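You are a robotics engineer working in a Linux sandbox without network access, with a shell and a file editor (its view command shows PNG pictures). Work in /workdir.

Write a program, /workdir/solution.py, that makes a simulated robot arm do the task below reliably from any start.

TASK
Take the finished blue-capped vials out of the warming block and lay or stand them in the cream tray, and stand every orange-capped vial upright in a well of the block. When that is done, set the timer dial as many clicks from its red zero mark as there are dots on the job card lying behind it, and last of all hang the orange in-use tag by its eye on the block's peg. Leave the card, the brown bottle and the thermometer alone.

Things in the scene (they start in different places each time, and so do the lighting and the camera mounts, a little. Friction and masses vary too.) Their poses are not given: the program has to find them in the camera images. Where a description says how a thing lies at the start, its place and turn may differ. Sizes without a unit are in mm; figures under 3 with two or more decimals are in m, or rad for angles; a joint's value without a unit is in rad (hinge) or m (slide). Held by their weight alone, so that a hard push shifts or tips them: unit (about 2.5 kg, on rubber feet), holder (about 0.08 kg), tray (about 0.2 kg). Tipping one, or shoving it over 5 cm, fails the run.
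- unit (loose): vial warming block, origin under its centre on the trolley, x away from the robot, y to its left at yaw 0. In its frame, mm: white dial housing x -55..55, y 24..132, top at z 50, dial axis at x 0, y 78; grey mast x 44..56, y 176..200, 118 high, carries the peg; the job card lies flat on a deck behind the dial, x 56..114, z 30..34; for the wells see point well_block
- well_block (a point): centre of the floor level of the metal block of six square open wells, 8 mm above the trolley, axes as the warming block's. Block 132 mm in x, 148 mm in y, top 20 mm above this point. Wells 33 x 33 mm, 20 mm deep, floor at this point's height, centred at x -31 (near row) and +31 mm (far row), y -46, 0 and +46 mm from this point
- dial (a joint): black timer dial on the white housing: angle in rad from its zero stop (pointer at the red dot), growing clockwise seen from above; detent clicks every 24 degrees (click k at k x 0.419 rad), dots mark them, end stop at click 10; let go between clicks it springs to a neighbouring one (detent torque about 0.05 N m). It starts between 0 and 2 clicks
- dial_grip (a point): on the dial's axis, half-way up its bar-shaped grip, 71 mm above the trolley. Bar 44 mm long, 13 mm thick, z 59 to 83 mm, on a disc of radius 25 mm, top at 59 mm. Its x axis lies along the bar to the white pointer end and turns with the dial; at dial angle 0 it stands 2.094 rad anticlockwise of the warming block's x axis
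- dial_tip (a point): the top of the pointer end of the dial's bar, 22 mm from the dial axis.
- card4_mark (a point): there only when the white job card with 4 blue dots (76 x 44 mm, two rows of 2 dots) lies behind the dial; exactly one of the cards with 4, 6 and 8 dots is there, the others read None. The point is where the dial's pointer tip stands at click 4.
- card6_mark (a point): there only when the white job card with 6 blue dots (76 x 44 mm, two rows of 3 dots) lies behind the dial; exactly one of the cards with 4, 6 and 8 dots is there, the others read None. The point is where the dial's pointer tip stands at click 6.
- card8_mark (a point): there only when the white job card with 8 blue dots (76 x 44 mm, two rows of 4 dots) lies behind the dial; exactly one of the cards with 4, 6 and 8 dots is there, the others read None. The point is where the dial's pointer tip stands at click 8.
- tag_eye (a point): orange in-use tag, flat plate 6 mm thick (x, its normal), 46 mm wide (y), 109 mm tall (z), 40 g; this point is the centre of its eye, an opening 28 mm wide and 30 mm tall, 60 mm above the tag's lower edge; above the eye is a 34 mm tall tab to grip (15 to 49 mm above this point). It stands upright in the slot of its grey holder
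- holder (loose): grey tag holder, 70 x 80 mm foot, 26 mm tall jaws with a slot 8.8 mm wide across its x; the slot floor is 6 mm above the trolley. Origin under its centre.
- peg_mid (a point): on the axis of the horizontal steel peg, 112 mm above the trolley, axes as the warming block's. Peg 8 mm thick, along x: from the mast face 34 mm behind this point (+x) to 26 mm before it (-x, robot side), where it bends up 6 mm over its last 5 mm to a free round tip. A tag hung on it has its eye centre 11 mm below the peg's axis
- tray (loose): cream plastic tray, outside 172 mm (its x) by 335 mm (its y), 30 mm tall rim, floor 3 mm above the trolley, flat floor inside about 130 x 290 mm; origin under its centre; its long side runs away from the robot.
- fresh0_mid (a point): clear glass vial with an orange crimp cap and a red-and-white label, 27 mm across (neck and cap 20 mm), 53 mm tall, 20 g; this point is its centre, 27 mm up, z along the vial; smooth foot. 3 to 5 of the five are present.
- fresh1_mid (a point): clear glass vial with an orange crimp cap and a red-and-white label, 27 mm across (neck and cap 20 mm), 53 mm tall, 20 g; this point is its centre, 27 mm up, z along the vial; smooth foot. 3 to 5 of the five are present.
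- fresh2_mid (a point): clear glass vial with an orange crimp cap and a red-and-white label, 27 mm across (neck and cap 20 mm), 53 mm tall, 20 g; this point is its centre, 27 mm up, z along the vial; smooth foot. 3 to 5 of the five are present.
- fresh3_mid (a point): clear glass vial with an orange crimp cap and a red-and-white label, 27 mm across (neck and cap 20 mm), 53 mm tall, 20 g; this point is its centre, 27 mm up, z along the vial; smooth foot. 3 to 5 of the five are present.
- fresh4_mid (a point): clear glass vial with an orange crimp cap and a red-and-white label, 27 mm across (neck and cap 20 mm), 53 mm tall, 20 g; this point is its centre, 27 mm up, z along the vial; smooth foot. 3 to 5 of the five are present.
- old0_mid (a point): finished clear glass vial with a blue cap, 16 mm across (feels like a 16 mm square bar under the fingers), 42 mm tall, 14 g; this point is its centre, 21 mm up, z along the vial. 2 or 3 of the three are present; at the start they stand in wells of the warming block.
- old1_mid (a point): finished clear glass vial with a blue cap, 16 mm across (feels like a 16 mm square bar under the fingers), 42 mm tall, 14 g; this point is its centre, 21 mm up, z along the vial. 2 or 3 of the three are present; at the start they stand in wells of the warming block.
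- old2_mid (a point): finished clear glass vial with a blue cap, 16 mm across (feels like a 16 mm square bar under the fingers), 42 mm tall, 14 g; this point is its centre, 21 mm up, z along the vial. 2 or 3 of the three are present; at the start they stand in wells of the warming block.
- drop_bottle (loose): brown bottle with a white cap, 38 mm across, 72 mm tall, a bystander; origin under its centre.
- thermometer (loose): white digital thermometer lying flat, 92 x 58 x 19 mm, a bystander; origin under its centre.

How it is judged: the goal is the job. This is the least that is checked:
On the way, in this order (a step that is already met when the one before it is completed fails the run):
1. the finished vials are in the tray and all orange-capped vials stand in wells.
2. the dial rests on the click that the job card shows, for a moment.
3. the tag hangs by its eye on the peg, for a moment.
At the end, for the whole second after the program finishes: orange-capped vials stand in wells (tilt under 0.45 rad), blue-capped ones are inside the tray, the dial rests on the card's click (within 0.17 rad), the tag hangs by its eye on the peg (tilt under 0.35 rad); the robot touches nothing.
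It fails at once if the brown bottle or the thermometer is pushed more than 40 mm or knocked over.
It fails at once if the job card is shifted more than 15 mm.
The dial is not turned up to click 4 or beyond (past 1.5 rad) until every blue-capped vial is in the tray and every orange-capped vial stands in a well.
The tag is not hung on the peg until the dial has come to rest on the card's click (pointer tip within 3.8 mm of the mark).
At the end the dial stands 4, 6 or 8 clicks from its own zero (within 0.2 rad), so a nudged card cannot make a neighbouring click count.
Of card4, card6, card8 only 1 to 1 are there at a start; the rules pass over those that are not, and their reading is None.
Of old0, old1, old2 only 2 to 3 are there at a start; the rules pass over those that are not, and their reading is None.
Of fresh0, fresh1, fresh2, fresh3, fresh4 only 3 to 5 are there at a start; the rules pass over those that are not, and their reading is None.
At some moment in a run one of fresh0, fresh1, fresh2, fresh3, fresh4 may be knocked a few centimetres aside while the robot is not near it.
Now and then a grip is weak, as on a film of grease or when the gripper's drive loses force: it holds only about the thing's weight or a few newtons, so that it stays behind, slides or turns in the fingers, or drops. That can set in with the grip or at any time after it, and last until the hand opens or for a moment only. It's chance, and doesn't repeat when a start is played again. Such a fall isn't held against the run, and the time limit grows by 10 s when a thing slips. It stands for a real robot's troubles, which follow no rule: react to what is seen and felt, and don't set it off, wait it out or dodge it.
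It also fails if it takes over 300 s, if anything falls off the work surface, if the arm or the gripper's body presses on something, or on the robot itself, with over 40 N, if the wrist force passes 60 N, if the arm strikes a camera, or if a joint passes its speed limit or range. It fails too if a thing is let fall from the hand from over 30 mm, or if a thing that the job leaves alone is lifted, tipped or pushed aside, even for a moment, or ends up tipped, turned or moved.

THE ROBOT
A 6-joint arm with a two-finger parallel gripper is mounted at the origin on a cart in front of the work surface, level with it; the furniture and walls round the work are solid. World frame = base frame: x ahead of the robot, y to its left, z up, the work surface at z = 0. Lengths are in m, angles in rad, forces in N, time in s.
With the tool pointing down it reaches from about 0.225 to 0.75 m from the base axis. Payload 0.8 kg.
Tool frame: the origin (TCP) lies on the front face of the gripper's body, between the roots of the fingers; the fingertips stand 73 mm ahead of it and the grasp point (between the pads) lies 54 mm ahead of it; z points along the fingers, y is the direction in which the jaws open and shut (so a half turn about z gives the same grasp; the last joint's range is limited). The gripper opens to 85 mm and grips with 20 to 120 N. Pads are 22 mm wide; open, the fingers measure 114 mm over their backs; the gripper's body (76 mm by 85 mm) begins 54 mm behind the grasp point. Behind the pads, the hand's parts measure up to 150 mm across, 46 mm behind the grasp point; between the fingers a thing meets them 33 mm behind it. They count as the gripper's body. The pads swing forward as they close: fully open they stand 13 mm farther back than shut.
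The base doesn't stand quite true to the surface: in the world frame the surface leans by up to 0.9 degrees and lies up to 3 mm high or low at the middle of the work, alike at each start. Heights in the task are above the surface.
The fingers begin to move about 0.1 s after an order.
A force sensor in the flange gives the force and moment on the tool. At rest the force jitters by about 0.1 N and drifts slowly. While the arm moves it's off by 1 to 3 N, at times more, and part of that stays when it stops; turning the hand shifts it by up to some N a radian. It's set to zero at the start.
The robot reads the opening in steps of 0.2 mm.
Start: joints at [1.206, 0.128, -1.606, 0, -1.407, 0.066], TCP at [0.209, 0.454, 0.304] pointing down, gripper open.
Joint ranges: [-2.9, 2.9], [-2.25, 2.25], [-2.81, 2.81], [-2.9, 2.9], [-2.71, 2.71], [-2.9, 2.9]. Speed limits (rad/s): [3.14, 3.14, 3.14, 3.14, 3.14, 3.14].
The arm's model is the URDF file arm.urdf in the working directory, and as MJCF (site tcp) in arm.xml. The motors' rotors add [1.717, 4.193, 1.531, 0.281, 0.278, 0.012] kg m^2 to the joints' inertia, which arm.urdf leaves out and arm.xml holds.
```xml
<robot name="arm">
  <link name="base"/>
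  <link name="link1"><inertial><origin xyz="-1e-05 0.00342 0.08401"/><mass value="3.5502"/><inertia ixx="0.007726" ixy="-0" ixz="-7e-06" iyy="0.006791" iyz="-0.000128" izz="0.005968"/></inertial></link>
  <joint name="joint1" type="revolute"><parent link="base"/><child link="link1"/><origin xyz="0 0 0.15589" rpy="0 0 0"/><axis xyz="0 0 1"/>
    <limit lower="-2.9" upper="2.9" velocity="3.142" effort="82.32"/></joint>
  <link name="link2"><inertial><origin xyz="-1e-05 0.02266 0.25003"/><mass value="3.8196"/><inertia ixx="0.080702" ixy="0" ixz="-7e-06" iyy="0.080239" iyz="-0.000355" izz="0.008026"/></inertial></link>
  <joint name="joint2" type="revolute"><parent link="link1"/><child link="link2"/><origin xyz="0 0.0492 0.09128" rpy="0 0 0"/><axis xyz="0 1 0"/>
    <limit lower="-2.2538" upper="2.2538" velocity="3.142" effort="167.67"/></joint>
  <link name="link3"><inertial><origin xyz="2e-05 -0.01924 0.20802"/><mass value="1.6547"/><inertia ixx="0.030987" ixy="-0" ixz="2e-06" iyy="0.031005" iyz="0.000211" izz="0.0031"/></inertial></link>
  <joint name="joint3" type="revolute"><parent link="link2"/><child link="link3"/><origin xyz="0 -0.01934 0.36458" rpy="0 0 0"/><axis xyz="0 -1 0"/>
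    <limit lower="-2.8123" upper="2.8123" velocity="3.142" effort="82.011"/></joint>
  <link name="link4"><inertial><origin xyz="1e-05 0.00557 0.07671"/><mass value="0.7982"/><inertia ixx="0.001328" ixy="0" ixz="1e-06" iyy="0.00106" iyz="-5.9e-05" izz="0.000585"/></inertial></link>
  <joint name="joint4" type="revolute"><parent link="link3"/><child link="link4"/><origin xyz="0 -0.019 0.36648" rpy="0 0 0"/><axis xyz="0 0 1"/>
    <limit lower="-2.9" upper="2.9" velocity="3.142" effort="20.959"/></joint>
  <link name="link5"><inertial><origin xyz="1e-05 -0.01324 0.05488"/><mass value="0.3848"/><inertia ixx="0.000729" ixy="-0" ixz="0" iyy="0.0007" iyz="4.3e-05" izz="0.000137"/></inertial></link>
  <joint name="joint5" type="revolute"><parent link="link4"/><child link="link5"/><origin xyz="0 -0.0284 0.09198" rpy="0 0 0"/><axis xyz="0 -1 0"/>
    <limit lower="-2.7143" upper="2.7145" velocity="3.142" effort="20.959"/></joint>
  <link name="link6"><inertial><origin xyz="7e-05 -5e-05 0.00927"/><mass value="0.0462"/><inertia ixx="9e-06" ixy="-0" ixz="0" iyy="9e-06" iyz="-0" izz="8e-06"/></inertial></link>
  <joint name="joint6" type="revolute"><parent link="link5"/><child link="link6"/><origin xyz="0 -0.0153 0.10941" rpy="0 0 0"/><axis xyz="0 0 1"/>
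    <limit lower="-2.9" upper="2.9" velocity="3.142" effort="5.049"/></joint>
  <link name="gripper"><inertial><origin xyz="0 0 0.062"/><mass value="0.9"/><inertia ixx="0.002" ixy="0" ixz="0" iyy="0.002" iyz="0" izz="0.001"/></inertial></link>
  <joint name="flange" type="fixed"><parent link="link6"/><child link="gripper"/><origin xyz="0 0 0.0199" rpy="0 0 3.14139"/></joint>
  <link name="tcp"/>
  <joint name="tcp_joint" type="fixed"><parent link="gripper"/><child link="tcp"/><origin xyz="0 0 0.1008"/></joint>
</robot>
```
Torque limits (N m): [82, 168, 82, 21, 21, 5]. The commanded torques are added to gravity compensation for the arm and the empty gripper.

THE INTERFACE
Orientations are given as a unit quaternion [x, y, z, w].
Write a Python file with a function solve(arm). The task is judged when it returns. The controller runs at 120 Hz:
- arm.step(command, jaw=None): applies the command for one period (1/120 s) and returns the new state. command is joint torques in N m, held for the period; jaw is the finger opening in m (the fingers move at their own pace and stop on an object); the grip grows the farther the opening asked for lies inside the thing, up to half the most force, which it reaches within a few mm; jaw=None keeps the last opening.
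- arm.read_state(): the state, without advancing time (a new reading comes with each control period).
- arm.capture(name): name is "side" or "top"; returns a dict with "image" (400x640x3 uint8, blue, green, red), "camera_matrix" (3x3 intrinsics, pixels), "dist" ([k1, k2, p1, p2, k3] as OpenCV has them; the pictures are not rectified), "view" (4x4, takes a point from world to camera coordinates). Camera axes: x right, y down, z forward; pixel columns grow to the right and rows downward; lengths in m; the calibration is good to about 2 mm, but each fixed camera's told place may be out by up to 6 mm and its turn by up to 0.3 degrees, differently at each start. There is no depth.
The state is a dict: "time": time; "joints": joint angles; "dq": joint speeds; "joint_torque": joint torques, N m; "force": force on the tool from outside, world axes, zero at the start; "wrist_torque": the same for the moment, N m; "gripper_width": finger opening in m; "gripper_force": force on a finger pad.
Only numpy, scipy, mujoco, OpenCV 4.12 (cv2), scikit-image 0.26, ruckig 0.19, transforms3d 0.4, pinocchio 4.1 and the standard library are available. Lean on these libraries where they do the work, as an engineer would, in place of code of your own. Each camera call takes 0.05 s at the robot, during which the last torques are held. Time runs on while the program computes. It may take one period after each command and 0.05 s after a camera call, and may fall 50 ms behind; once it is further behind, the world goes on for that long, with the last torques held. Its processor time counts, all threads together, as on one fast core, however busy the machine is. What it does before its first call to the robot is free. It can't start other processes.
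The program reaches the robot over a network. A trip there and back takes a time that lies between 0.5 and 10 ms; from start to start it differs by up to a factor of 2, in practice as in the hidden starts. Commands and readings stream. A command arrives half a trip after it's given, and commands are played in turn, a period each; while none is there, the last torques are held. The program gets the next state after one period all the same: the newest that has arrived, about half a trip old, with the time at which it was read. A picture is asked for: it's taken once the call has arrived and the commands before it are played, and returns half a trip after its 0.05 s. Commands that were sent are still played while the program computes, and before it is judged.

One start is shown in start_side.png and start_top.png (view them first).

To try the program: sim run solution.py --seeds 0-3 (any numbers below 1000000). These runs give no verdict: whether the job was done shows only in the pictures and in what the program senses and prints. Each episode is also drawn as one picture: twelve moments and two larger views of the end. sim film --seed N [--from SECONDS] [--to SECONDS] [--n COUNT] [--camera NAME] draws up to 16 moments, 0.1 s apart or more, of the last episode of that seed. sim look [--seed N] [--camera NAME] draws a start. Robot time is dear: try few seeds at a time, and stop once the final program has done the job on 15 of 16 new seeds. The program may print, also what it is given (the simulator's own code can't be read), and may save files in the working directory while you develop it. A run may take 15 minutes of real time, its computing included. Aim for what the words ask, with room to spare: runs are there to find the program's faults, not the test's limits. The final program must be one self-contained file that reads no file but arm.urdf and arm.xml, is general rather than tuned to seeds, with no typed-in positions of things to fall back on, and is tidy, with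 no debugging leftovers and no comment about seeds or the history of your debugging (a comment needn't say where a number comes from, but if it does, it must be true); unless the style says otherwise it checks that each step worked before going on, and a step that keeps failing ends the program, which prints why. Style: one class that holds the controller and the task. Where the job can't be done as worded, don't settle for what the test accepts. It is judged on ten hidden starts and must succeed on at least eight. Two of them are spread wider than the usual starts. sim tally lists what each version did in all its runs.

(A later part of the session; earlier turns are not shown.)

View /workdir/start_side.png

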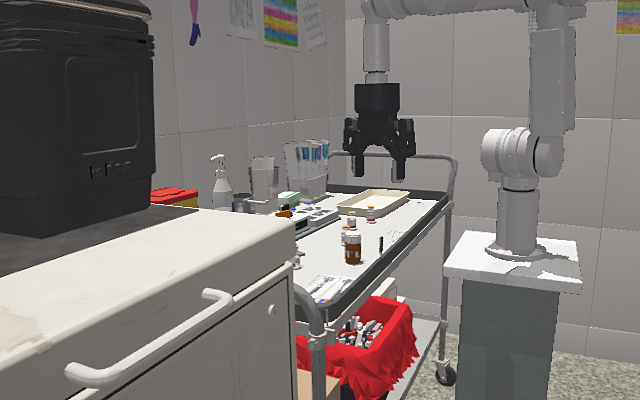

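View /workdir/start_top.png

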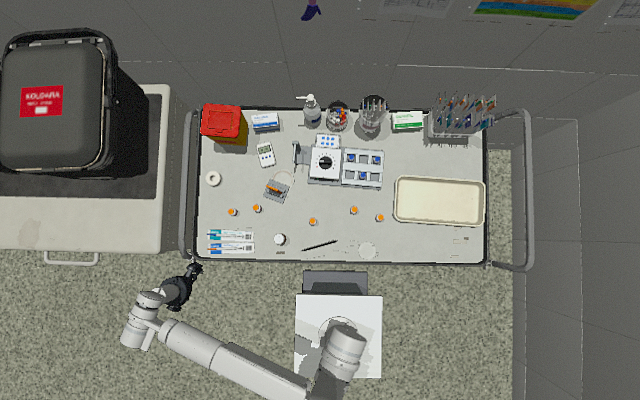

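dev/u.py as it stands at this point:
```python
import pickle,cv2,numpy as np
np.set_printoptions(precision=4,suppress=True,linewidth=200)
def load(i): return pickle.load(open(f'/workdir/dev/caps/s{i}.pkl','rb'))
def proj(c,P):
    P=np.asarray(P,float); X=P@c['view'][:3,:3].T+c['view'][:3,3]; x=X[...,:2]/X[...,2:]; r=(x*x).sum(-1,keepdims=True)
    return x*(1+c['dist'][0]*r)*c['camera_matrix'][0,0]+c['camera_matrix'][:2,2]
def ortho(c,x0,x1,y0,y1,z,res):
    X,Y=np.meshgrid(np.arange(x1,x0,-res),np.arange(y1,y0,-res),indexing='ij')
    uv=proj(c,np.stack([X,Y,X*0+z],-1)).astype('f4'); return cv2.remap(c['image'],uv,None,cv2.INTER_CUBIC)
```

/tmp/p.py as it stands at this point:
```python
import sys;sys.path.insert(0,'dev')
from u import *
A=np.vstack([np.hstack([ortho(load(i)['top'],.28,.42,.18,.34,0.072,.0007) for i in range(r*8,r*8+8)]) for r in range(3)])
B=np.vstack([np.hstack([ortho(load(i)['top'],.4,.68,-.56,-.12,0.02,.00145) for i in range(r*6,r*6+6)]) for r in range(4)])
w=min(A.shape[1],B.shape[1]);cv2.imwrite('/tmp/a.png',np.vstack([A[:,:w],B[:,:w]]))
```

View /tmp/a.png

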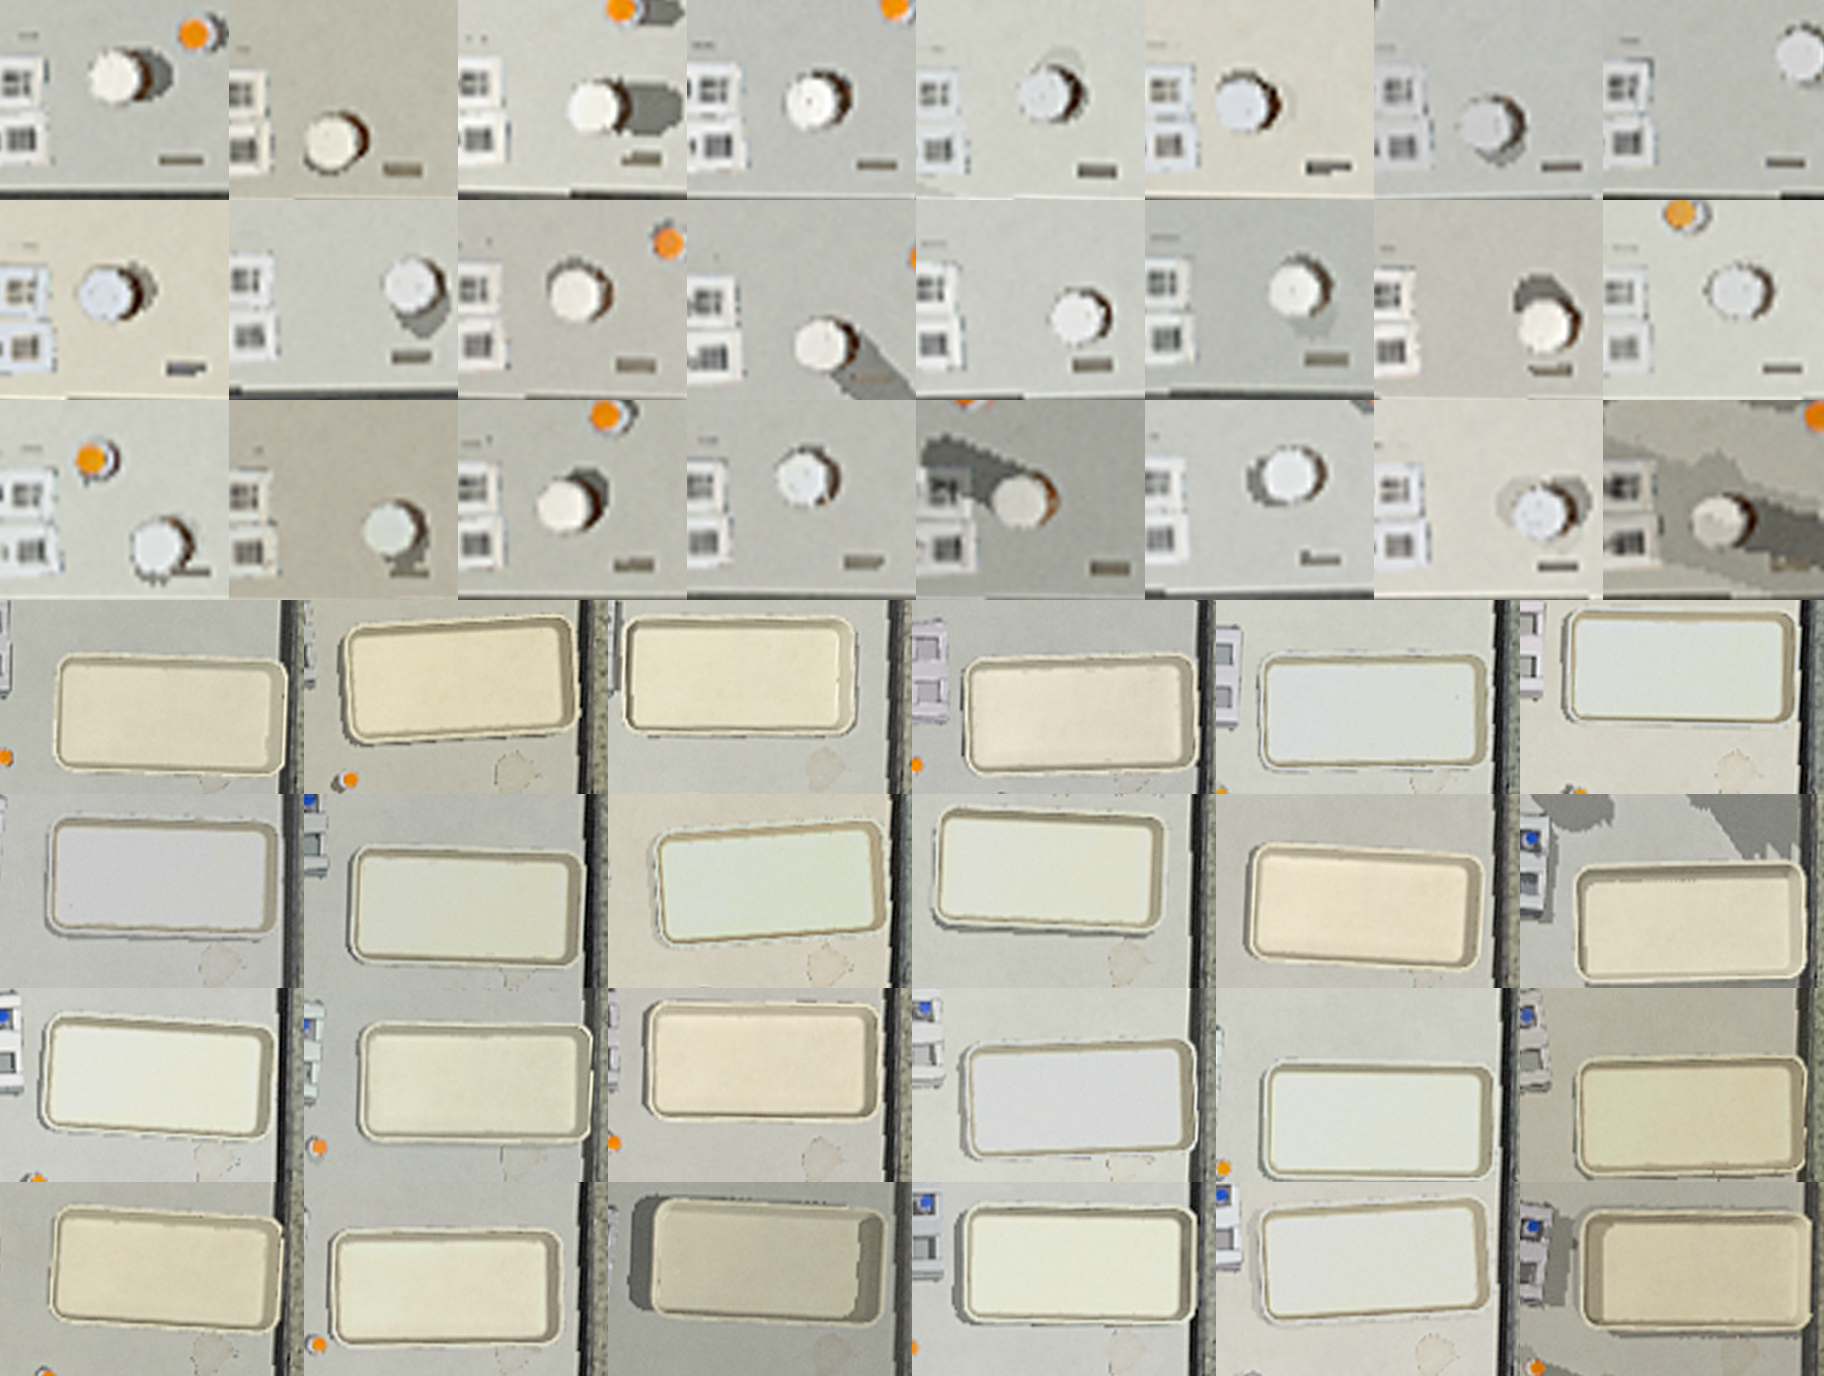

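```bash
cd /workdir; cat > solution.py <<'E'
"""Swap the vials in a warming block, set its timer dial and hang the in-use tag.

Things are found in the top camera's picture. Touching the trolley and the dial housing
then levels the working frame and takes out the camera's offset. Every action is followed
by a new look, so a vial that was knocked aside or dropped is picked up where it is.

A pose is (x, y, z, yaw, tilt) of the point between the shut fingertips: yaw is the
direction in which the jaws open, tilt a turn about that direction away from straight
down. Lengths are in m, angles in rad.
"""
import cv2
import mujoco
import numpy as np
from ruckig import InputParameter, Ruckig, Trajectory
from scipy.interpolate import CubicSpline
from scipy.optimize import minimize
from scipy.spatial.transform import Rotation

MM = 1e-3
DT = 1 / 120

# Arm and hand
BANDWIDTH = 28.0
DRY_FRICTION = np.array([1.0, 2.0, 1.1, 0.27, 0.28, 0.06])
VISCOUS_FRICTION = np.array([1.2, 2.5, 1.4, 0.25, 0.27, 0.1])
JOINT_SPEED = 1.8
JOINT_MARGIN = 0.08
TIP = 73 * MM
PAD_HALF_WIDTH = 11 * MM
TRAVEL_Z = 150 * MM
PARK_RADIUS = 0.245
REACH = 0.76

# Warming block, in its own frame
WELLS = np.array([(x, y - 60) for x in (31, -31) for y in (-46, 0, 46)]) * MM
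WELL_FLOOR, BLOCK_TOP, HOUSING_TOP = 8 * MM, 28 * MM, 50 * MM
DIAL_Y, DIAL_ZERO, CLICK = 78 * MM, 2.094, 0.419
PEG = np.array([10, 188, 112]) * MM
UNIT_BOXES = np.array([  # x from, x to, y from, y to, top
    (-76, 68, -136, 138, 8), (-66, 66, -134, 14, 28), (-55, 55, 24, 132, 50),
    (-24, 24, 54, 102, 83), (56, 114, 34, 122, 34), (-10, 58, 138, 200, 8),
    (44, 56, 176, 200, 118), (-22, 44, 184, 192, 120)]) * MM

# Loose things
VIAL_WIDTH = {"fresh": 27 * MM, "old": 16 * MM}
VIAL_HEIGHT = {"fresh": 53 * MM, "old": 42 * MM}
VIAL_GRIP = 25 * MM  # fingertips above a held vial's foot
TRAY_FLOOR, TRAY_RIM = 3 * MM, 30 * MM
SLOT_FLOOR, TAG_EYE, TAG_LENGTH = 6 * MM, 60 * MM, 109 * MM
TAG_GRIP = 81 * MM  # fingertips above the held tag's lower edge
TAG_PARTS = np.array([  # y from, y to, z from, z to
    (-23, 23, 0, 45), (-23, -14, 45, 75), (14, 23, 45, 75), (-23, 23, 75, 109)]) * MM


def rot_z(angle):
    c, s = np.cos(angle), np.sin(angle)
    return np.array([[c, -s, 0], [s, c, 0], [0, 0, 1]])


def tool_axes(yaw, tilt):
    """Tool orientation; a positive tilt swings the fingers towards the tool's x axis."""
    c, s = np.cos(tilt), np.sin(tilt)
    return rot_z(yaw) @ np.array([[0, 1, 0], [c, 0, s], [s, 0, -c]])


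def to_world(frame, points):
    """Takes points out of a level frame, given as (x, y, yaw)."""
    return np.asarray(points, float) @ rot_z(frame[2]).T + [frame[0], frame[1], 0]


def to_frame(frame, points):
    return (np.asarray(points, float) - [frame[0], frame[1], 0]) @ rot_z(frame[2])


def wrap(angle, period=2 * np.pi):
    return (angle + period / 2) % period - period / 2


def grid(x0, x1, y0, y1, z, step):
    """Level grid of points, of shape (rows along x, columns along y, 3)."""
    x, y = np.meshgrid(np.linspace(x0, x1, round((x1 - x0) / step) + 1),
                       np.linspace(y0, y1, round((y1 - y0) / step) + 1), indexing="ij")
    return np.stack([x, y, np.full_like(x, z)], -1)


def slab(x0, x1, y0, y1, z):
    return grid(x0, x1, y0, y1, z, 8 * MM).reshape(-1, 3)


def outline(x0, x1, y0, y1, z, step=3 * MM):
    """Points on a rectangle's sides, short of its corners, and their outward normals."""
    rows = [(x, y, z, n, 0, 0) for x, n in ((x0, -1), (x1, 1))
            for y in np.arange(y0 + step, y1 - step, step)]
    rows += [(x, y, z, 0, n, 0) for y, n in ((y0, -1), (y1, 1))
             for x in np.arange(x0 + step, x1 - step, step)]
    return np.hsplit(np.array(rows), 2)


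def circle(centre, radius, z, count=12):
    a = np.arange(count) * 2 * np.pi / count
    return np.c_[centre[0] + radius * np.cos(a), centre[1] + radius * np.sin(a), np.full(count, z)]


def refine(cost, start, steps):
    """Local minimum of cost near start, and its value."""
    n = len(steps)
    result = minimize(lambda u: cost(start + u * steps), np.zeros(n), method="Nelder-Mead",
                      options={"initial_simplex": np.vstack([np.zeros(n), np.eye(n)]),
                               "xatol": 0.03, "fatol": 1e-3, "maxfev": 80 * n})
    return start + result.x * steps, result.fun


def tip_setback(opening):
    """How far the fingertips stand behind their shut position (four-bar linkage)."""
    return 56.9 * MM - np.sqrt((57.15 * MM) ** 2 - (opening / 2 - 4.9 * MM) ** 2)


class VialJob:
    """The arm's controller, the vision and the task."""

    def __init__(self, arm):
        self.arm = arm
        self.model = mujoco.MjModel.from_xml_path("arm.xml")
        self.model.opt.gravity[:] = 0
        self.data = mujoco.MjData(self.model)
        self.inertia = np.zeros((6, 6))
        self.state = arm.read_state()
        self.q_ref = np.array(self.state["joints"])
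        self.integral = np.zeros(6)
        self.force = self.force_bias = np.array(self.state["force"])
        self.jaw = self.jaw_goal = 85 * MM
        self.jaw_speed = 0.2
        self.held_width = None
        tip, axes = self.forward(self.q_ref)
        self.pose = np.r_[tip, np.arctan2(axes[1, 1], axes[0, 1]), 0]
        self.camera_fix = np.eye(4)
        self.vials = []

    def report(self, text):
        print(f"{self.state['time']:6.1f} s  {text}")

    # ---------------------------------------------------------------- control

    def forward(self, q):
        self.data.qpos[:] = q
        mujoco.mj_kinematics(self.model, self.data)
        axes = self.data.site_xmat[0].reshape(3, 3).copy()
        return self.data.site_xpos[0] + TIP * axes[:, 2], axes

    def inverse(self, pose, q):
        """Joint angles for a pose by Newton steps from q, or None."""
        goal = tool_axes(*pose[3:])
        jacobian, quat, turn = np.zeros((6, 6)), np.zeros(4), np.zeros(3)
        for _ in range(40):
            tip, axes = self.forward(q)
            mujoco.mju_mat2Quat(quat, (goal @ axes.T).ravel())
            mujoco.mju_quat2Vel(turn, quat, 1.0)
            error = np.concatenate([pose[:3] - tip, turn])
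            if error @ error < 1e-12:
                return q
            mujoco.mj_comPos(self.model, self.data)
            mujoco.mj_jac(self.model, self.data, jacobian[:3], jacobian[3:], tip,
                          self.model.site_bodyid[0])
            step = np.linalg.solve(jacobian.T @ jacobian + 1e-6 * np.eye(6), jacobian.T @ error)
            q = q + step * min(1.0, 0.4 / np.abs(step).max())
        return None

    def joint_path(self, start, goal, q, knots=13):
        """Joint angles along the straight line between two poses, or None if out of range."""
        path = []
        for pose in np.linspace(start, goal, knots):
            q = self.inverse(pose, q)
            if q is None or np.any(np.abs(q) > self.model.jnt_range[:, 1] - JOINT_MARGIN):
                return None
            path.append(q)
        return np.array(path)

    def tick(self, dq=np.zeros(6), ddq=np.zeros(6)):
        """One period of computed-torque control towards q_ref."""
        error = self.q_ref - self.state["joints"]
        self.data.qpos[:], self.data.qvel[:] = self.state["joints"], dq
        mujoco.mj_forward(self.model, self.data)
        mujoco.mj_fullM(self.model, self.data, self.inertia)
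        spring = self.inertia @ (BANDWIDTH ** 2 * error)
        self.integral = np.clip(self.integral + 6 * DT * spring, -1.5 * DRY_FRICTION, 1.5 * DRY_FRICTION)
        torque = (self.inertia @ (ddq + 1.6 * BANDWIDTH * (dq - self.state["dq"])) + spring
                  + self.integral + self.data.qfrc_bias
                  + DRY_FRICTION * np.tanh(dq / 0.005) + VISCOUS_FRICTION * dq)
        self.send(torque)

    def send(self, torque):
        self.jaw += np.clip(self.jaw_goal - self.jaw, -self.jaw_speed * DT, self.jaw_speed * DT)
        self.state = self.arm.step(torque, self.jaw)
        self.force = self.force + 0.4 * (self.state["force"] - self.force)
        self.force_bias = self.force_bias + DT / 0.5 * (self.force - self.force_bias)

    def hold(self, seconds):
        for _ in range(round(seconds / DT)):
            self.tick()

    def relax(self):
        """Leaves the arm to gravity compensation and joint friction, ready for a long computation."""
        self.hold(0.1)
        self.integral[:] = 0
        self.send(np.zeros(6))

    def slipped(self):
        return self.held_width is not None and abs(self.state["gripper_width"] - self.held_width) > 2.5 * MM

    def move(self, goal, speed=0.45, accel=1.5, guard=None):
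        """Straight move. Returns False if it was stopped by a sudden force above guard."""
        start, goal = self.pose, np.array(goal, float)
        path = self.joint_path(start, goal, self.q_ref)
        if path is None:
            raise RuntimeError(f"pose {goal.round(3)} is out of the arm's range")
        spline = CubicSpline(np.linspace(0, 1, len(path)), path)
        length = max(np.linalg.norm(goal[:3] - start[:3]), 0.1 * MM)
        turn = max(np.abs(np.diff(path, axis=0)).max() * (len(path) - 1), 1e-4)
        request, profile = InputParameter(1), Trajectory(1)
        request.current_position, request.target_position = [0.0], [1.0]
        request.max_velocity = [min(speed / length, JOINT_SPEED / turn)]
        request.max_acceleration = [min(accel / length, 6.0 / turn)]
        request.max_jerk = [10 * request.max_acceleration[0]]
        Ruckig(1).calculate(request, profile)
        self.force_bias = self.force
        for t in np.arange(DT, profile.duration + DT, DT):
            (s,), (ds,), (dds,) = profile.at_time(min(t, profile.duration))
            self.q_ref, slope = spline(s), spline(s, 1)
            self.tick(slope * ds, slope * dds + spline(s, 2) * ds ** 2)
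            if guard and np.linalg.norm(self.force - self.force_bias) > guard:
                self.q_ref = np.array(self.state["joints"])
                self.pose = np.r_[self.forward(self.q_ref)[0], (start + s * (goal - start))[3:]]
                self.hold(0.1)
                return False
        self.pose = goal
        return True

    def shift(self, offset, **motion):
        return self.move(self.pose + np.r_[offset, 0, 0], **motion)

    def move_z(self, z, **motion):
        return self.shift((0, 0, z - self.pose[2]), **motion)

    def feel(self, offset, guard=3.5):
        """Creeps by offset at most. Returns True on contact."""
        self.hold(0.1)
        return not self.shift(offset, speed=0.02, accel=0.2, guard=guard)

    def wrist_angle(self, point, yaw):
        """Roughly the last joint's angle with the tool pointing down."""
        return np.arctan2(point[1], point[0]) - yaw - np.pi / 2

    def best_yaw(self, point, yaw, then_turn=0.0):
        """Of the half turns of yaw that give the same grasp, the one that suits the last joint."""
        def cost(option):
            wrist = self.wrist_angle(point, option)
            worst = max(abs(wrist), abs(wrist - then_turn))
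            return abs(option - self.pose[3]) + 100 * max(0.0, worst - 2.2)
        return min((wrap(yaw, np.pi) + k * np.pi for k in range(-3, 3)), key=cost)

    def travel(self, goal, opening=None):
        """Takes the empty hand over everything to above the goal."""
        if self.pose[2] < TRAVEL_Z - MM:
            self.move_z(TRAVEL_Z)
        if opening is not None:
            self.jaw_goal, self.jaw_speed = opening, 0.2
        self.move(np.r_[goal[:2], TRAVEL_Z, goal[3:]])
        if opening is not None:
            self.set_jaw(opening)

    def set_jaw(self, opening, speed=0.2):
        """Moves the fingers and returns their opening once they have stopped."""
        self.jaw_goal, self.jaw_speed = opening, speed
        self.jaw = self.state["gripper_width"]
        widths = []
        while len(widths) < 300:
            self.tick()
            widths.append(self.state["gripper_width"])
            there = abs(widths[-1] - opening) < MM and self.jaw == opening
            stalled = len(widths) > 36 and np.ptp(widths[-18:]) < 0.5 * MM
            if there or stalled:
                break
        return widths[-1]

    def grasp(self, width):
        """Shuts the hand and tells whether it holds something about as wide as expected."""
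        found = self.set_jaw(0.0, speed=0.06)
        if abs(found - width) > max(2.5 * MM, 0.15 * width):
            self.report(f"the hand shut to {found / MM:.1f} mm, not {width / MM:.0f} mm")
            return False
        self.held_width = found
        return True

    def release(self, opening):
        self.held_width = None
        self.set_jaw(opening, speed=0.08)

    # ----------------------------------------------------------------- vision

    def look(self, bearing=None):
        """Draws the arm back out of the top camera's way and takes a picture."""
        if bearing is None:
            bearing = np.clip(np.arctan2(self.pose[1], self.pose[0]), -0.6, 0.6)
        spot = PARK_RADIUS * np.array([np.cos(bearing), np.sin(bearing), 0])
        self.travel(np.r_[spot, self.pose[3], 0])
        self.take_picture()

    def take_picture(self):
        self.relax()
        self.shot = self.arm.capture("top")
        b, g, r = cv2.split(self.shot["image"].astype(np.float32))
        self.grey = (b + g + r) / 3
        self.yellow = (r + g) / 2 - b
        self.orange = np.clip((np.minimum(r - b, 3 * (g - b)) / (r + b + 30) - 0.15) / 0.45, 0, 1)
        self.orange *= (r > 1.05 * g) & (g > 0.28 * r)
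        self.blue = np.clip(((b - np.maximum(r, g)) / (b + r + 30) - 0.08) / 0.2, 0, 1)
        self.red = np.clip((r - g) / (r + g + 30), 0, 1)

    def view(self):
        return self.shot["view"] @ self.camera_fix

    def project(self, points):
        view = self.view()
        local = points @ view[:3, :3].T + view[:3, 3]
        xy = local[..., :2] / local[..., 2:]
        r2 = (xy * xy).sum(-1, keepdims=True)
        k1, k2, _, _, k3 = self.shot["dist"]
        matrix = self.shot["camera_matrix"]
        return xy * (1 + r2 * (k1 + r2 * (k2 + r2 * k3))) * np.diag(matrix)[:2] + matrix[:2, 2]

    def unproject(self, pixel, z):
        """The point at height z that a pixel shows."""
        xy = cv2.undistortPoints(np.array([[pixel]], float), self.shot["camera_matrix"], self.shot["dist"])
        camera = np.linalg.inv(self.view())
        ray = camera[:3, :3] @ np.r_[xy.ravel(), 1]
        return camera[:3, 3] + ray * (z - camera[2, 3]) / ray[2]

    def sample(self, channel, points):
        """A channel of the picture at the places where points appear."""
        pixels = self.project(points).astype(np.float32)
        values = cv2.remap(channel, pixels.reshape(-1, pixels.shape[-2], 2), None, cv2.INTER_LINEAR)
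        return values.reshape(pixels.shape[:-1])

    def blobs(self, channel, z):
        """Coloured patches within reach: weighted centre pixel, area in mm^2 at height z, pixels."""
        count, labels = cv2.connectedComponents((channel > 0.3).astype(np.uint8))
        rows, columns = np.nonzero(labels)
        found = []
        for label in range(1, count):
            mine = labels[rows, columns] == label
            pixels, weights = np.c_[columns[mine], rows[mine]], channel[rows[mine], columns[mine]]
            centre = np.average(pixels, axis=0, weights=weights)
            point = self.unproject(centre, z)
            if point[0] > PARK_RADIUS and np.hypot(*point[:2]) < REACH:
                scale = np.linalg.norm(self.unproject(centre + (1, 0), z) - point) / MM
                found.append((centre, weights.sum() * scale ** 2, pixels))
        return found

    def workspace(self, z, step):
        return grid(PARK_RADIUS, REACH, -0.6, 0.6, z, step)

    def find_unit(self):
        """Finds the black dial on its white housing, then fits the housing's and the wells' edges."""
        points = self.workspace(60 * MM, 2 * MM)
        radius = np.hypot(*np.mgrid[-24:25, -24:25]) * 2 * MM
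        ring, disc = (radius > 30 * MM) & (radius < 48 * MM), radius < 24 * MM
        contrast = cv2.filter2D(self.sample(self.grey, points), -1, ring / ring.sum() - disc / disc.sum())
        dial = points.reshape(-1, 3)[contrast.argmax()]
        faces = [outline(*UNIT_BOXES[1]), outline(*UNIT_BOXES[2])]
        holes = [outline(x - 16.5 * MM, x + 16.5 * MM, y - 16.5 * MM, y + 16.5 * MM, BLOCK_TOP) for x, y in WELLS]
        bright = np.vstack([p - 2 * MM * n for p, n in faces] + [p + 2 * MM * n for p, n in holes])
        dark = np.vstack([p + 2 * MM * n for p, n in faces] + [p - 2 * MM * n for p, n in holes])
        pairs = np.stack([bright, dark]) - (0, DIAL_Y, 0)

        def cost(frame):
            values = self.sample(self.grey, to_world(frame, pairs))
            return -np.tanh((values[0] - values[1]) / 60).mean()

        start = min((np.r_[dial[:2], yaw] for yaw in np.arange(-1.5, 1.5, 0.01)), key=cost)
        frame, value = refine(cost, start, np.array([2 * MM, 2 * MM, 0.015]))
        if value > -0.3:
            raise RuntimeError("the warming block is not to be seen")
        return np.r_[to_world(frame, (0, -DIAL_Y, 0))[:2], frame[2]]

    def find_tray(self):
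        """Fits the tray's sloping walls, which are yellower and darker than the trolley."""
        wall = np.minimum(self.yellow, 70) - 0.15 * self.grey
        places = self.workspace(15 * MM, 5 * MM)
        picture = self.sample(wall, places)
        points, normals = outline(-74 * MM, 74 * MM, -155 * MM, 155 * MM, 15 * MM, 10 * MM)
        bands = np.stack([points, points + 20 * MM * normals, points - 20 * MM * normals])

        def cost(frame):
            on, outside, inside = self.sample(wall, to_world(frame, bands))
            return -np.tanh((on - np.maximum(outside, inside)) / 15).mean()

        starts = []
        for yaw in np.arange(-np.pi / 2, np.pi / 2, 0.05):
            kernel = np.zeros((81, 81), np.float32)
            for band, weight in zip(bands, (2, -1, -1)):
                cells = np.rint(band @ rot_z(yaw).T / (5 * MM)).astype(int) + 40
                np.add.at(kernel, (cells[:, 0], cells[:, 1]), weight)
            starts.append(np.r_[places.reshape(-1, 3)[cv2.filter2D(picture, -1, kernel).argmax(), :2], yaw])
        frame, value = refine(cost, min(starts, key=cost), np.array([4 * MM, 4 * MM, 0.03]))
        if value > -0.2:
            raise RuntimeError("the tray is not to be seen")
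        return frame

    def find_bottle(self):
        """The bottle shows as a pale disc with a dark brown rim on one side."""
        places = self.workspace(72 * MM, 2 * MM)
        radius = np.hypot(*np.mgrid[-14:15, -14:15]) * 2 * MM
        disc = (radius < 15 * MM).astype(np.uint8)
        ring = (radius > 19 * MM) & (radius < 25 * MM)
        grey, red = self.sample(self.grey, places), self.sample(self.red * (self.grey < 110), places)
        rim = cv2.filter2D(grey, -1, ring / ring.sum())
        pale = cv2.erode(cv2.blur(grey, (3, 3)), disc) - rim
        brown = cv2.filter2D(red, -1, ring / ring.sum())
        score = pale + 600 * np.minimum(brown, 0.04)
        score[np.hypot(places[..., 0], places[..., 1]) > REACH] = -np.inf
        return places.reshape(-1, 3)[score.argmax()]

    def read_card(self):
        dots = self.sample(self.blue, to_world(self.unit, grid(*UNIT_BOXES[4], MM))) > 0.6
        areas = cv2.connectedComponentsWithStats(dots.astype(np.uint8))[2][1:, cv2.CC_STAT_AREA]
        count = int(np.sum(areas > 15))
        if count not in (4, 6, 8):
            raise RuntimeError(f"the job card seems to show {count} dots")
        return count

    def read_dial(self):
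        """The click at which the white pointer stands."""
        pointer = grid(8 * MM, 17 * MM, -2 * MM, 2 * MM, 83 * MM, MM)
        axis = to_world(self.unit, (0, DIAL_Y, 0))
        clicks = np.arange(-0.4, 10.45, 0.1)
        shine = [self.sample(self.grey, to_world((*axis[:2], self.bar_yaw(k)), pointer)).mean() for k in clicks]
        self.dbg = clicks[np.argmax(shine)]
        return int(round(clicks[np.argmax(shine)]))

    def bar_yaw(self, click):
        return self.unit[2] + DIAL_ZERO - CLICK * click

    def tag_misfit(self, pixels):
        """A function that tells how badly the tag, at a given place, explains an orange patch."""
        low, high = pixels.min(0) - 6, pixels.max(0) + 7
        own = np.zeros(self.orange.shape, np.uint8)
        own[pixels[:, 1], pixels[:, 0]] = 1
        seen = (self.orange * cv2.dilate(own, np.ones((3, 3))))[low[1]:high[1], low[0]:high[0]]

        def misfit(origin, axes, hidden=0.0):
            corners = np.array([[(x, y, max(z, hidden)) for x in (-3 * MM, 3 * MM) for y in part[:2]
                                 for z in part[2:]] for part in TAG_PARTS])
            canvas = np.zeros(6 * np.array(seen.shape), np.uint8)
            for part in (self.project(corners @ axes.T + origin) - low + 0.5) * 6 - 0.5:
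                cv2.fillConvexPoly(canvas, cv2.convexHull(np.rint(part * 16).astype(np.int32)), 255, shift=4)
            drawn = cv2.resize(canvas, seen.shape[::-1], interpolation=cv2.INTER_AREA) / 255
            return np.sum((drawn - seen) ** 2) / np.sum(seen ** 2)

        return misfit

    def find_tag(self):
        """The upright tag's frame (x along its normal) and the misfit."""
        centre, _, pixels = max(self.blobs(self.orange, 70 * MM), key=lambda blob: blob[1])
        misfit = self.tag_misfit(pixels)
        place = self.unproject(centre, 70 * MM)

        def cost(frame):
            return misfit(np.r_[frame[:2], SLOT_FLOOR], rot_z(frame[2]), hidden=14 * MM)

        start = min((np.r_[place[:2], yaw] for yaw in np.arange(-1.5, 1.6, 0.1)), key=cost)
        return refine(cost, start, np.array([2 * MM, 2 * MM, 0.06]))

    def find_vials(self):
        """Lists the vials in the picture as dicts of kind, place of the foot and where they are."""
        vials = []
        for kind, channel, sizes in (("fresh", self.orange, (220, 560)), ("old", self.blue, (140, 380))):
            for centre, area, pixels in self.blobs(channel, 50 * MM):
                if not sizes[0] < area < sizes[1]:
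                    continue
                height = VIAL_HEIGHT[kind] - 2 * MM
                in_well = self.unproject(centre, WELL_FLOOR + height)
                gaps = np.abs(WELLS - to_frame(self.unit, in_well)[:2]).max(1)
                vial = {"kind": kind, "well": None, "in_tray": False, "area": area}
                if gaps.min() < 14 * MM:
                    vial.update(well=int(gaps.argmin()), foot=np.r_[in_well[:2], WELL_FLOOR])
                else:
                    foot = self.unproject(centre, height) * (1, 1, 0)
                    in_tray = bool(np.all(np.abs(to_frame(self.tray, foot)[:2]) < (80 * MM, 160 * MM)))
                    vial.update(foot=foot + (0, 0, TRAY_FLOOR * in_tray), in_tray=in_tray)
                    if kind == "old" and not in_tray:
                        continue
                vials.append(vial)
        return vials

    # -------------------------------------------------------------- clearance

    def obstacles(self, but=None):
        """Points on the top faces of the things on the trolley."""
        clouds = [to_world(self.unit, slab(*box)) for box in UNIT_BOXES]
        clouds += [to_world(self.tray, outline(-x, x, -y, y, z, 8 * MM)[0])
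                   for x, y, z in np.array([(86, 167, 30), (78, 159, 30), (72, 152, 15)]) * MM]
        clouds += [circle(self.bottle, r * MM, 74 * MM, 16) for r in (10, 23)]
        clouds.append(to_world(self.holder, slab(-35 * MM, 35 * MM, -40 * MM, 40 * MM, 26 * MM)))
        if but != "tag":
            clouds.append(to_world(self.holder, slab(-5 * MM, 5 * MM, -24 * MM, 24 * MM, 115 * MM)))
        for vial in self.vials:
            if vial is not but:
                top = vial["foot"][2] + VIAL_HEIGHT[vial["kind"]]
                clouds.append(circle(vial["foot"], VIAL_WIDTH[vial["kind"]] / 2, top))
        return np.vstack(clouds)

    def clearance(self, pose, opening, points):
        """Least distance from the hand at a pose to the points, up to 50 mm."""
        near = points[np.linalg.norm(points[:, :2] - pose[:2], axis=1) < 0.2]
        local = (near - pose[:3]) @ tool_axes(*pose[3:])
        local[:, :2] = np.abs(local[:, :2])
        half, back = opening / 2 / MM, tip_setback(opening) / MM
        boxes = np.array([  # x, y and z ranges of finger, knuckle, linkage and body, in mm
            (0, half, -40 - back, 11.5, half + 14.5, -back),
            (0, half, -52 - back, 14, half + 24, -36 - back),
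            (0, 0, -130, 20, max(half + 33, 66), -50 - back),
            (0, 0, -300, 38, 43, -73)]) * MM
        excess = np.maximum(boxes[:, None, :3] - local, local - boxes[:, None, 3:])
        distance = np.linalg.norm(np.maximum(excess, 0), axis=-1) + np.minimum(excess.max(-1), 0)
        return distance.min(initial=50 * MM)

    def free_spots(self, margin):
        """Places on the bare trolley with nothing within margin."""
        places = self.workspace(0.0, 4 * MM)
        grey = cv2.blur(self.sample(self.grey, places), (2, 2))
        window = np.ones((round(2 * margin / (4 * MM)) | 1,) * 2)
        plain = (cv2.dilate(grey, window) - cv2.erode(grey, window) < 30) & (grey > 0.75 * np.median(grey))
        spots = places[::4, ::4][plain[::4, ::4]]
        reach = np.hypot(spots[:, 0], spots[:, 1])
        spots = spots[(reach > 0.33) & (reach < 0.62) & (spots[:, 0] > PARK_RADIUS + margin)]
        points = np.vstack([self.obstacles()[:, :2],
                            to_world(self.tray, slab(-80 * MM, 80 * MM, -160 * MM, 160 * MM, 0))[:, :2]])
        return spots[KDTree(points).query(spots[:, :2])[0] > margin + 15 * MM]

    def carry_height(self, route, radius, hang, points):
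        """Lowest fingertip height at which a thing hanging below them, and the hand, clear a route."""
        poses = np.vstack([np.linspace(a, b, int(np.linalg.norm(b[:2] - a[:2]) / (10 * MM)) + 2)
                           for a, b in zip(route, route[1:])])
        gaps = KDTree(poses[:, :2]).query(points[:, :2])[0]
        z = max(points[gaps < radius, 2].max(initial=0.0), 10 * MM) + 10 * MM + hang
        points = points[(gaps < 90 * MM) & (points[:, 2] > z - 10 * MM)]
        while any(self.clearance(np.r_[pose[:2], z, pose[3:]], self.held_width, points) < 10 * MM
                  for pose in poses[::2]):
            z += 10 * MM
        return z

    # ------------------------------------------------------------ calibration

    def survey(self):
        self.unit, self.tray, self.bottle = self.find_unit(), self.find_tray(), self.find_bottle()
        self.holder, misfit = self.find_tag()
        if misfit > 0.5:
            raise RuntimeError("the tag is not to be seen")
        self.vials = self.find_vials()

    def touch(self, start, yaw, offset):
        """Brings the shut fingers down to start and feels along offset. Returns where they touched."""
        pose = np.r_[start, self.best_yaw(start, yaw), 0]
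        self.move(np.r_[pose[:2], self.pose[2], pose[3:]])
        if not self.move(pose, speed=0.2, accel=1.0, guard=10) or not self.feel(offset):
            raise RuntimeError(f"no clean touch near {np.round(start, 3)}")
        contact = self.pose[:3].copy()
        self.move(pose, speed=0.1)
        return contact

    def level(self):
        """Touches three points of known height and makes the trolley's top the plane z = 0."""
        corner = to_world(self.unit, (-47 * MM, 120 * MM, HOUSING_TOP))
        spots = self.free_spots(28 * MM)
        if len(spots) < 2:
            raise RuntimeError("there is no bare place on the trolley to touch")
        arms = spots[:, :2] - corner[:2]
        area = np.outer(arms[:, 0], arms[:, 1]) - np.outer(arms[:, 1], arms[:, 0])
        left, right = spots[list(np.unravel_index(area.argmax(), area.shape))]
        contacts = []
        for point in (left, right, corner):
            self.travel(np.r_[point, self.best_yaw(point, self.unit[2] + np.pi / 2), 0], opening=0.0)
            contacts.append(self.touch(point + (0, 0, 14 * MM), self.pose[3], (0, 0, -28 * MM)) - (0, 0, point[2]))
        contacts = np.array(contacts)
        slope_x, slope_y, height = np.linalg.solve(np.c_[contacts[:, :2], np.ones(3)], contacts[:, 2])
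        if np.hypot(slope_x, slope_y) > 0.03:
            raise RuntimeError("the touched points do not lie on a nearly level plane")
        self.report(f"plane {slope_x:.4f} {slope_y:.4f} {height:.4f} {contacts.round(4).tolist()}")
        lean = Rotation.from_rotvec((slope_y, -slope_x, 0))
        self.camera_fix[:3, :3], self.camera_fix[2, 3] = lean.as_matrix(), height
        self.model.body_pos[1] = lean.inv().apply(self.model.body_pos[1] - (0, 0, height))
        self.model.body_quat[1] = lean.inv().as_quat(scalar_first=True)
        self.adopt_pose()
        self.survey()

    def adopt_pose(self):
        """Squares the hand up to a new working frame."""
        self.pose[:3] = self.forward(self.q_ref)[0]
        start, goal = self.q_ref, self.inverse(self.pose, self.q_ref)
        for s in np.linspace(0, 1, 30):
            self.q_ref = start + (goal - start) * s * s * (3 - 2 * s)
            self.tick()
        self.relax()

    def register(self):
        """Touches two faces of the dial housing and shifts the camera so that it agrees."""
        axes, shift = rot_z(self.unit[2]), np.zeros(3)
        for face, along in (((-55, 78, 38), 0), ((0, 24, 38), 1)):
            normal = axes[:, along]
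            expected = to_world(self.unit, np.array(face) * MM) + shift - PAD_HALF_WIDTH * normal
            self.move_z(100 * MM)
            contact = self.touch(expected - 17 * MM * normal, self.unit[2] + (1 - along) * np.pi / 2, 34 * MM * normal)
            shift += normal * ((contact - expected) @ normal)
        self.camera_fix[:3, 3] -= self.camera_fix[:3, :3] @ shift
        self.report(f"the camera was off by {np.round(shift[:2] / MM, 1)} mm")
        self.relax()
        self.survey()

    # ------------------------------------------------------------------ vials

    def pick_standing(self, vial):
        """Centres a standing vial with a light pinch, then grasps it crosswise."""
        kind, foot = vial["kind"], vial["foot"]
        width = VIAL_WIDTH[kind]
        opening = width + 18 * MM
        point, points = foot + (0, 0, VIAL_GRIP), self.obstacles(but=vial)

        def room(yaw):
            return min(self.clearance(np.r_[point, yaw, 0], opening, points), 15 * MM)

        if vial["well"] is not None:
            yaws = [self.best_yaw(point, self.unit[2])]
        else:
            turns = np.arange(-6, 6) * np.pi / 12
            rooms = np.array([room(self.unit[2] + turn) for turn in turns])
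            both = np.minimum(rooms, np.roll(rooms, 6))
            last = self.best_yaw(point, self.unit[2] + turns[np.argmax(both - MM * np.abs(turns))])
            first = min((last - np.pi / 2, last + np.pi / 2), key=lambda yaw: abs(self.wrist_angle(point, yaw)))
            yaws = [first, last] if both.max() > 3 * MM else [self.best_yaw(point, self.unit[2] + turns[rooms.argmax()])]
        can_spin = min(room(yaw) for yaw in np.linspace(yaws[0], yaws[-1], 7)) > 8 * MM
        self.travel(np.r_[point, yaws[0], 0], opening)
        for yaw in yaws:
            if not can_spin and yaw != yaws[0]:
                self.move_z(TRAVEL_Z)
            self.move(np.r_[self.pose[:3], yaw, 0])
            if not self.lower_hand(point[2], foot[2] + VIAL_HEIGHT[kind]):
                return False
            if yaw != yaws[-1]:
                self.set_jaw(width - 0.5 * MM, speed=0.04)
                self.hold(0.15)
                self.set_jaw(opening)
        if not self.grasp(width):
            self.release(opening)
            return False
        return True

    def lower_hand(self, z, top):
        """Lowers the open hand round a thing, slowly below its top."""
        if self.pose[2] > top + 10 * MM and not self.move_z(top + 8 * MM, speed=0.3, guard=12):
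            return False
        if not self.move_z(z, speed=0.06, accel=0.6, guard=6):
            self.report("the fingers met something on the way down")
            return False
        return True

    def carry(self, goal, radius, hang, points):
        """Carries the held thing level to above the goal. Returns False if it is lost or blocked."""
        self.relax()
        z = self.carry_height([self.pose, goal], radius, hang, points)
        if z > self.pose[2]:
            self.move_z(z, speed=0.12, accel=0.5)
        if self.slipped():
            return False
        z = max(z, self.pose[2])
        return self.move(np.r_[goal[:2], z, goal[3:]], speed=0.2, accel=0.5, guard=8) and not self.slipped()

    def set_down(self, z):
        """Lowers the held thing until it touches, with the fingertips no more than 3 mm below z."""
        if self.pose[2] > z + 8 * MM and not self.move_z(z + 6 * MM, speed=0.04, accel=0.4, guard=4):
            return
        self.feel((0, 0, z - 3 * MM - self.pose[2]))

    def put_in_tray(self, vial):
        points = self.obstacles(but=vial)
        spots = to_world(self.tray, grid(-25 * MM, 25 * MM, -110 * MM, 110 * MM, 0, 25 * MM).reshape(-1, 3))
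        others = [v["foot"] for v in self.vials if v["in_tray"] and v is not vial]
        spot = min(spots, key=lambda s: np.linalg.norm(s - vial["foot"])
                   + sum(10 * max(0, 65 * MM - np.linalg.norm(s - other)) for other in others))
        goal = np.r_[spot, self.pose[3:]]
        if self.carry(goal, 22 * MM, VIAL_GRIP, points):
            self.set_down(TRAY_FLOOR + VIAL_GRIP)
            self.report(f"tray z {self.pose[2]:.4f}")
        else:
            self.report("lost it")
        self.release(VIAL_WIDTH[vial["kind"]] + 18 * MM)

    def put_in_well(self, vial, well):
        points = self.obstacles(but=vial)
        centre = to_world(self.unit, np.r_[WELLS[well], 0])
        yaw = self.best_yaw(centre, self.unit[2])
        porch = to_world(self.unit, (-110 * MM, WELLS[well, 1], 0))
        if all(self.carry(np.r_[spot, yaw, 0], 26 * MM if spot is porch else 17 * MM, VIAL_GRIP, points) for spot in (porch, centre)):
            for offset in np.vstack([np.zeros(3), circle((0, 0), 3.5 * MM, 0, 8)]):
                self.move(np.r_[centre + offset + (0, 0, BLOCK_TOP + VIAL_GRIP + 5 * MM), yaw, 0], speed=0.08, accel=0.5, guard=6)
                self.set_down(WELL_FLOOR + VIAL_GRIP)
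                self.report(f"well z {self.pose[2]:.4f}")
                if self.pose[2] < WELL_FLOOR + VIAL_GRIP + 8 * MM:
                    break
                self.shift((0, 0, 4 * MM))
        else:
            self.report("lost it")
        self.release(37 * MM)

    def swap_vials(self):
        for _ in range(24):
            taken = {v["well"] for v in self.vials}
            old = [v for v in self.vials if v["kind"] == "old" and not v["in_tray"]]
            fresh = [v for v in self.vials if v["kind"] == "fresh" and v["well"] is None]
            self.report(str([(v["kind"], v["well"], v["in_tray"], (v["foot"][:2] / MM).round().tolist(), round(v["area"])) for v in self.vials]))
            if old:
                vial = min(old, key=lambda v: np.linalg.norm(v["foot"][:2] - self.tray[:2]))
                if self.pick_standing(vial):
                    self.put_in_tray(vial)
            elif fresh:
                vial = min(fresh, key=lambda v: np.linalg.norm(v["foot"] - to_world(self.unit, (-0.11, -0.06, 0))))
                if self.pick_standing(vial):
                    self.put_in_well(vial, min(set(range(len(WELLS))) - taken))
            else:
                return
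            self.look()
            self.vials = self.find_vials()
        raise RuntimeError("the vials keep failing")

    # ----------------------------------------------------------- dial and tag

    def set_dial(self, target):
        for _ in range(6):
            click = self.read_dial()
            self.report(f"the dial stands at click {click} of {target} {self.dbg:.2f}")
            if click == target:
                return
            point = to_world(self.unit, (0, DIAL_Y, 65 * MM))
            turn = -CLICK * (target - click)
            yaw = self.best_yaw(point, self.bar_yaw(click) + np.pi / 2, then_turn=turn)
            while abs(self.wrist_angle(point, yaw + turn)) > 2.65:
                turn -= np.sign(turn) * CLICK
            self.travel(np.r_[point, yaw, 0], opening=36 * MM)
            if self.lower_hand(point[2], 83 * MM) and self.grasp(13 * MM):
                self.move(np.r_[point, yaw + turn, 0], guard=25)
                self.hold(0.3)
            self.release(36 * MM)
            self.look()
        raise RuntimeError("the dial will not rest on the card's click")

    def hang_tag(self):
        frame, misfit = self.find_tag()
        point = np.r_[frame[:2], SLOT_FLOOR + TAG_GRIP]
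        self.travel(np.r_[point, self.best_yaw(point, frame[2]), 0], opening=30 * MM)
        if self.lower_hand(point[2], SLOT_FLOOR + TAG_LENGTH) and self.grasp(6 * MM):
            z = PEG[2] + 3 * MM + TAG_GRIP - TAG_EYE
            self.move_z(z, speed=0.08, accel=0.4)
            porch = to_world(self.unit, (-45 * MM, PEG[1], z))
            self.move(np.r_[porch, self.best_yaw(porch, self.unit[2]), 0], speed=0.2, accel=0.5)
            ok = self.move(np.r_[to_world(self.unit, (*PEG[:2], z)), self.pose[3:]], speed=0.03, accel=0.3, guard=3.5)
            self.feel((0, 0, -16 * MM), guard=2.5)
            self.report(f"tag {ok} {self.pose[2]:.4f}")
        self.release(24 * MM)
        self.move_z(0.18, speed=0.1)
        self.move(np.r_[0.3, 0.1, 0.18, self.pose[3:]])
        self.look()

    def run(self):
        self.take_picture()
        self.survey()
        target = self.read_card()
        self.level()
        self.register()
        self.swap_vials()
        self.set_dial(target)
        self.hang_tag()


def solve(arm):
    job = VialJob(arm)
    try:
        job.run()
    except RuntimeError as error:
        job.report(f"giving up: {error}")
    job.relax()
E
sed -i 's/^from scipy.spatial.transform/from scipy.spatial import KDTree\n&/' solution.py
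cat > dev/off.py <<'E'
import sys,time;sys.path[:0]=['/workdir','/workdir/dev']
from u import *
import solution as S
class Fake:
    def __init__(s,c): s.c=c
    def read_state(s): return dict(time=0,joints=np.array([1.206,.128,-1.606,0,-1.407,.066]),dq=np.zeros(6),force=np.zeros(3),gripper_width=.085)
    def step(s,*a): return s.read_state()
    def capture(s,n): return s.c[n]
def job(c):
    j=S.VialJob(Fake(c)); j.take_picture(); return j
if __name__=='__main__':
  T=[]
  for i in range(24):
    c=load(i); j=job(c); t=time.time()
    if i==0: print(j.pose, j.wrist_angle(j.pose,j.pose[3]), S.tool_axes(j.pose[3],0)-j.forward(j.q_ref)[1])
    try: j.survey()
    except RuntimeError as e: print(i,e); continue
    t=time.time()-t
    print(i,round(t,2),j.unit,j.tray,j.bottle[:2],j.find_tag(),j.read_card(),j.read_dial(),round(j.dbg,2),[(v['kind'][0],v['well'],round(v['area'])) for v in j.vials])
    im=cv2.resize(c['top']['image'],None,fx=2,fy=2)
    for P,col in((j.obstacles(),(0,0,255)),(j.free_spots(.028),(0,160,0))):
        for p in j.project(P): im[int(p[1]*2+.5),int(p[0]*2+.5)]=col
    T.append(im[200:560,370:1030])
  cv2.imwrite('/tmp/a.png',np.vstack([np.hstack(T[i*3:i*3+3]) for i in range(4)]))
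E
python dev/off.py
```

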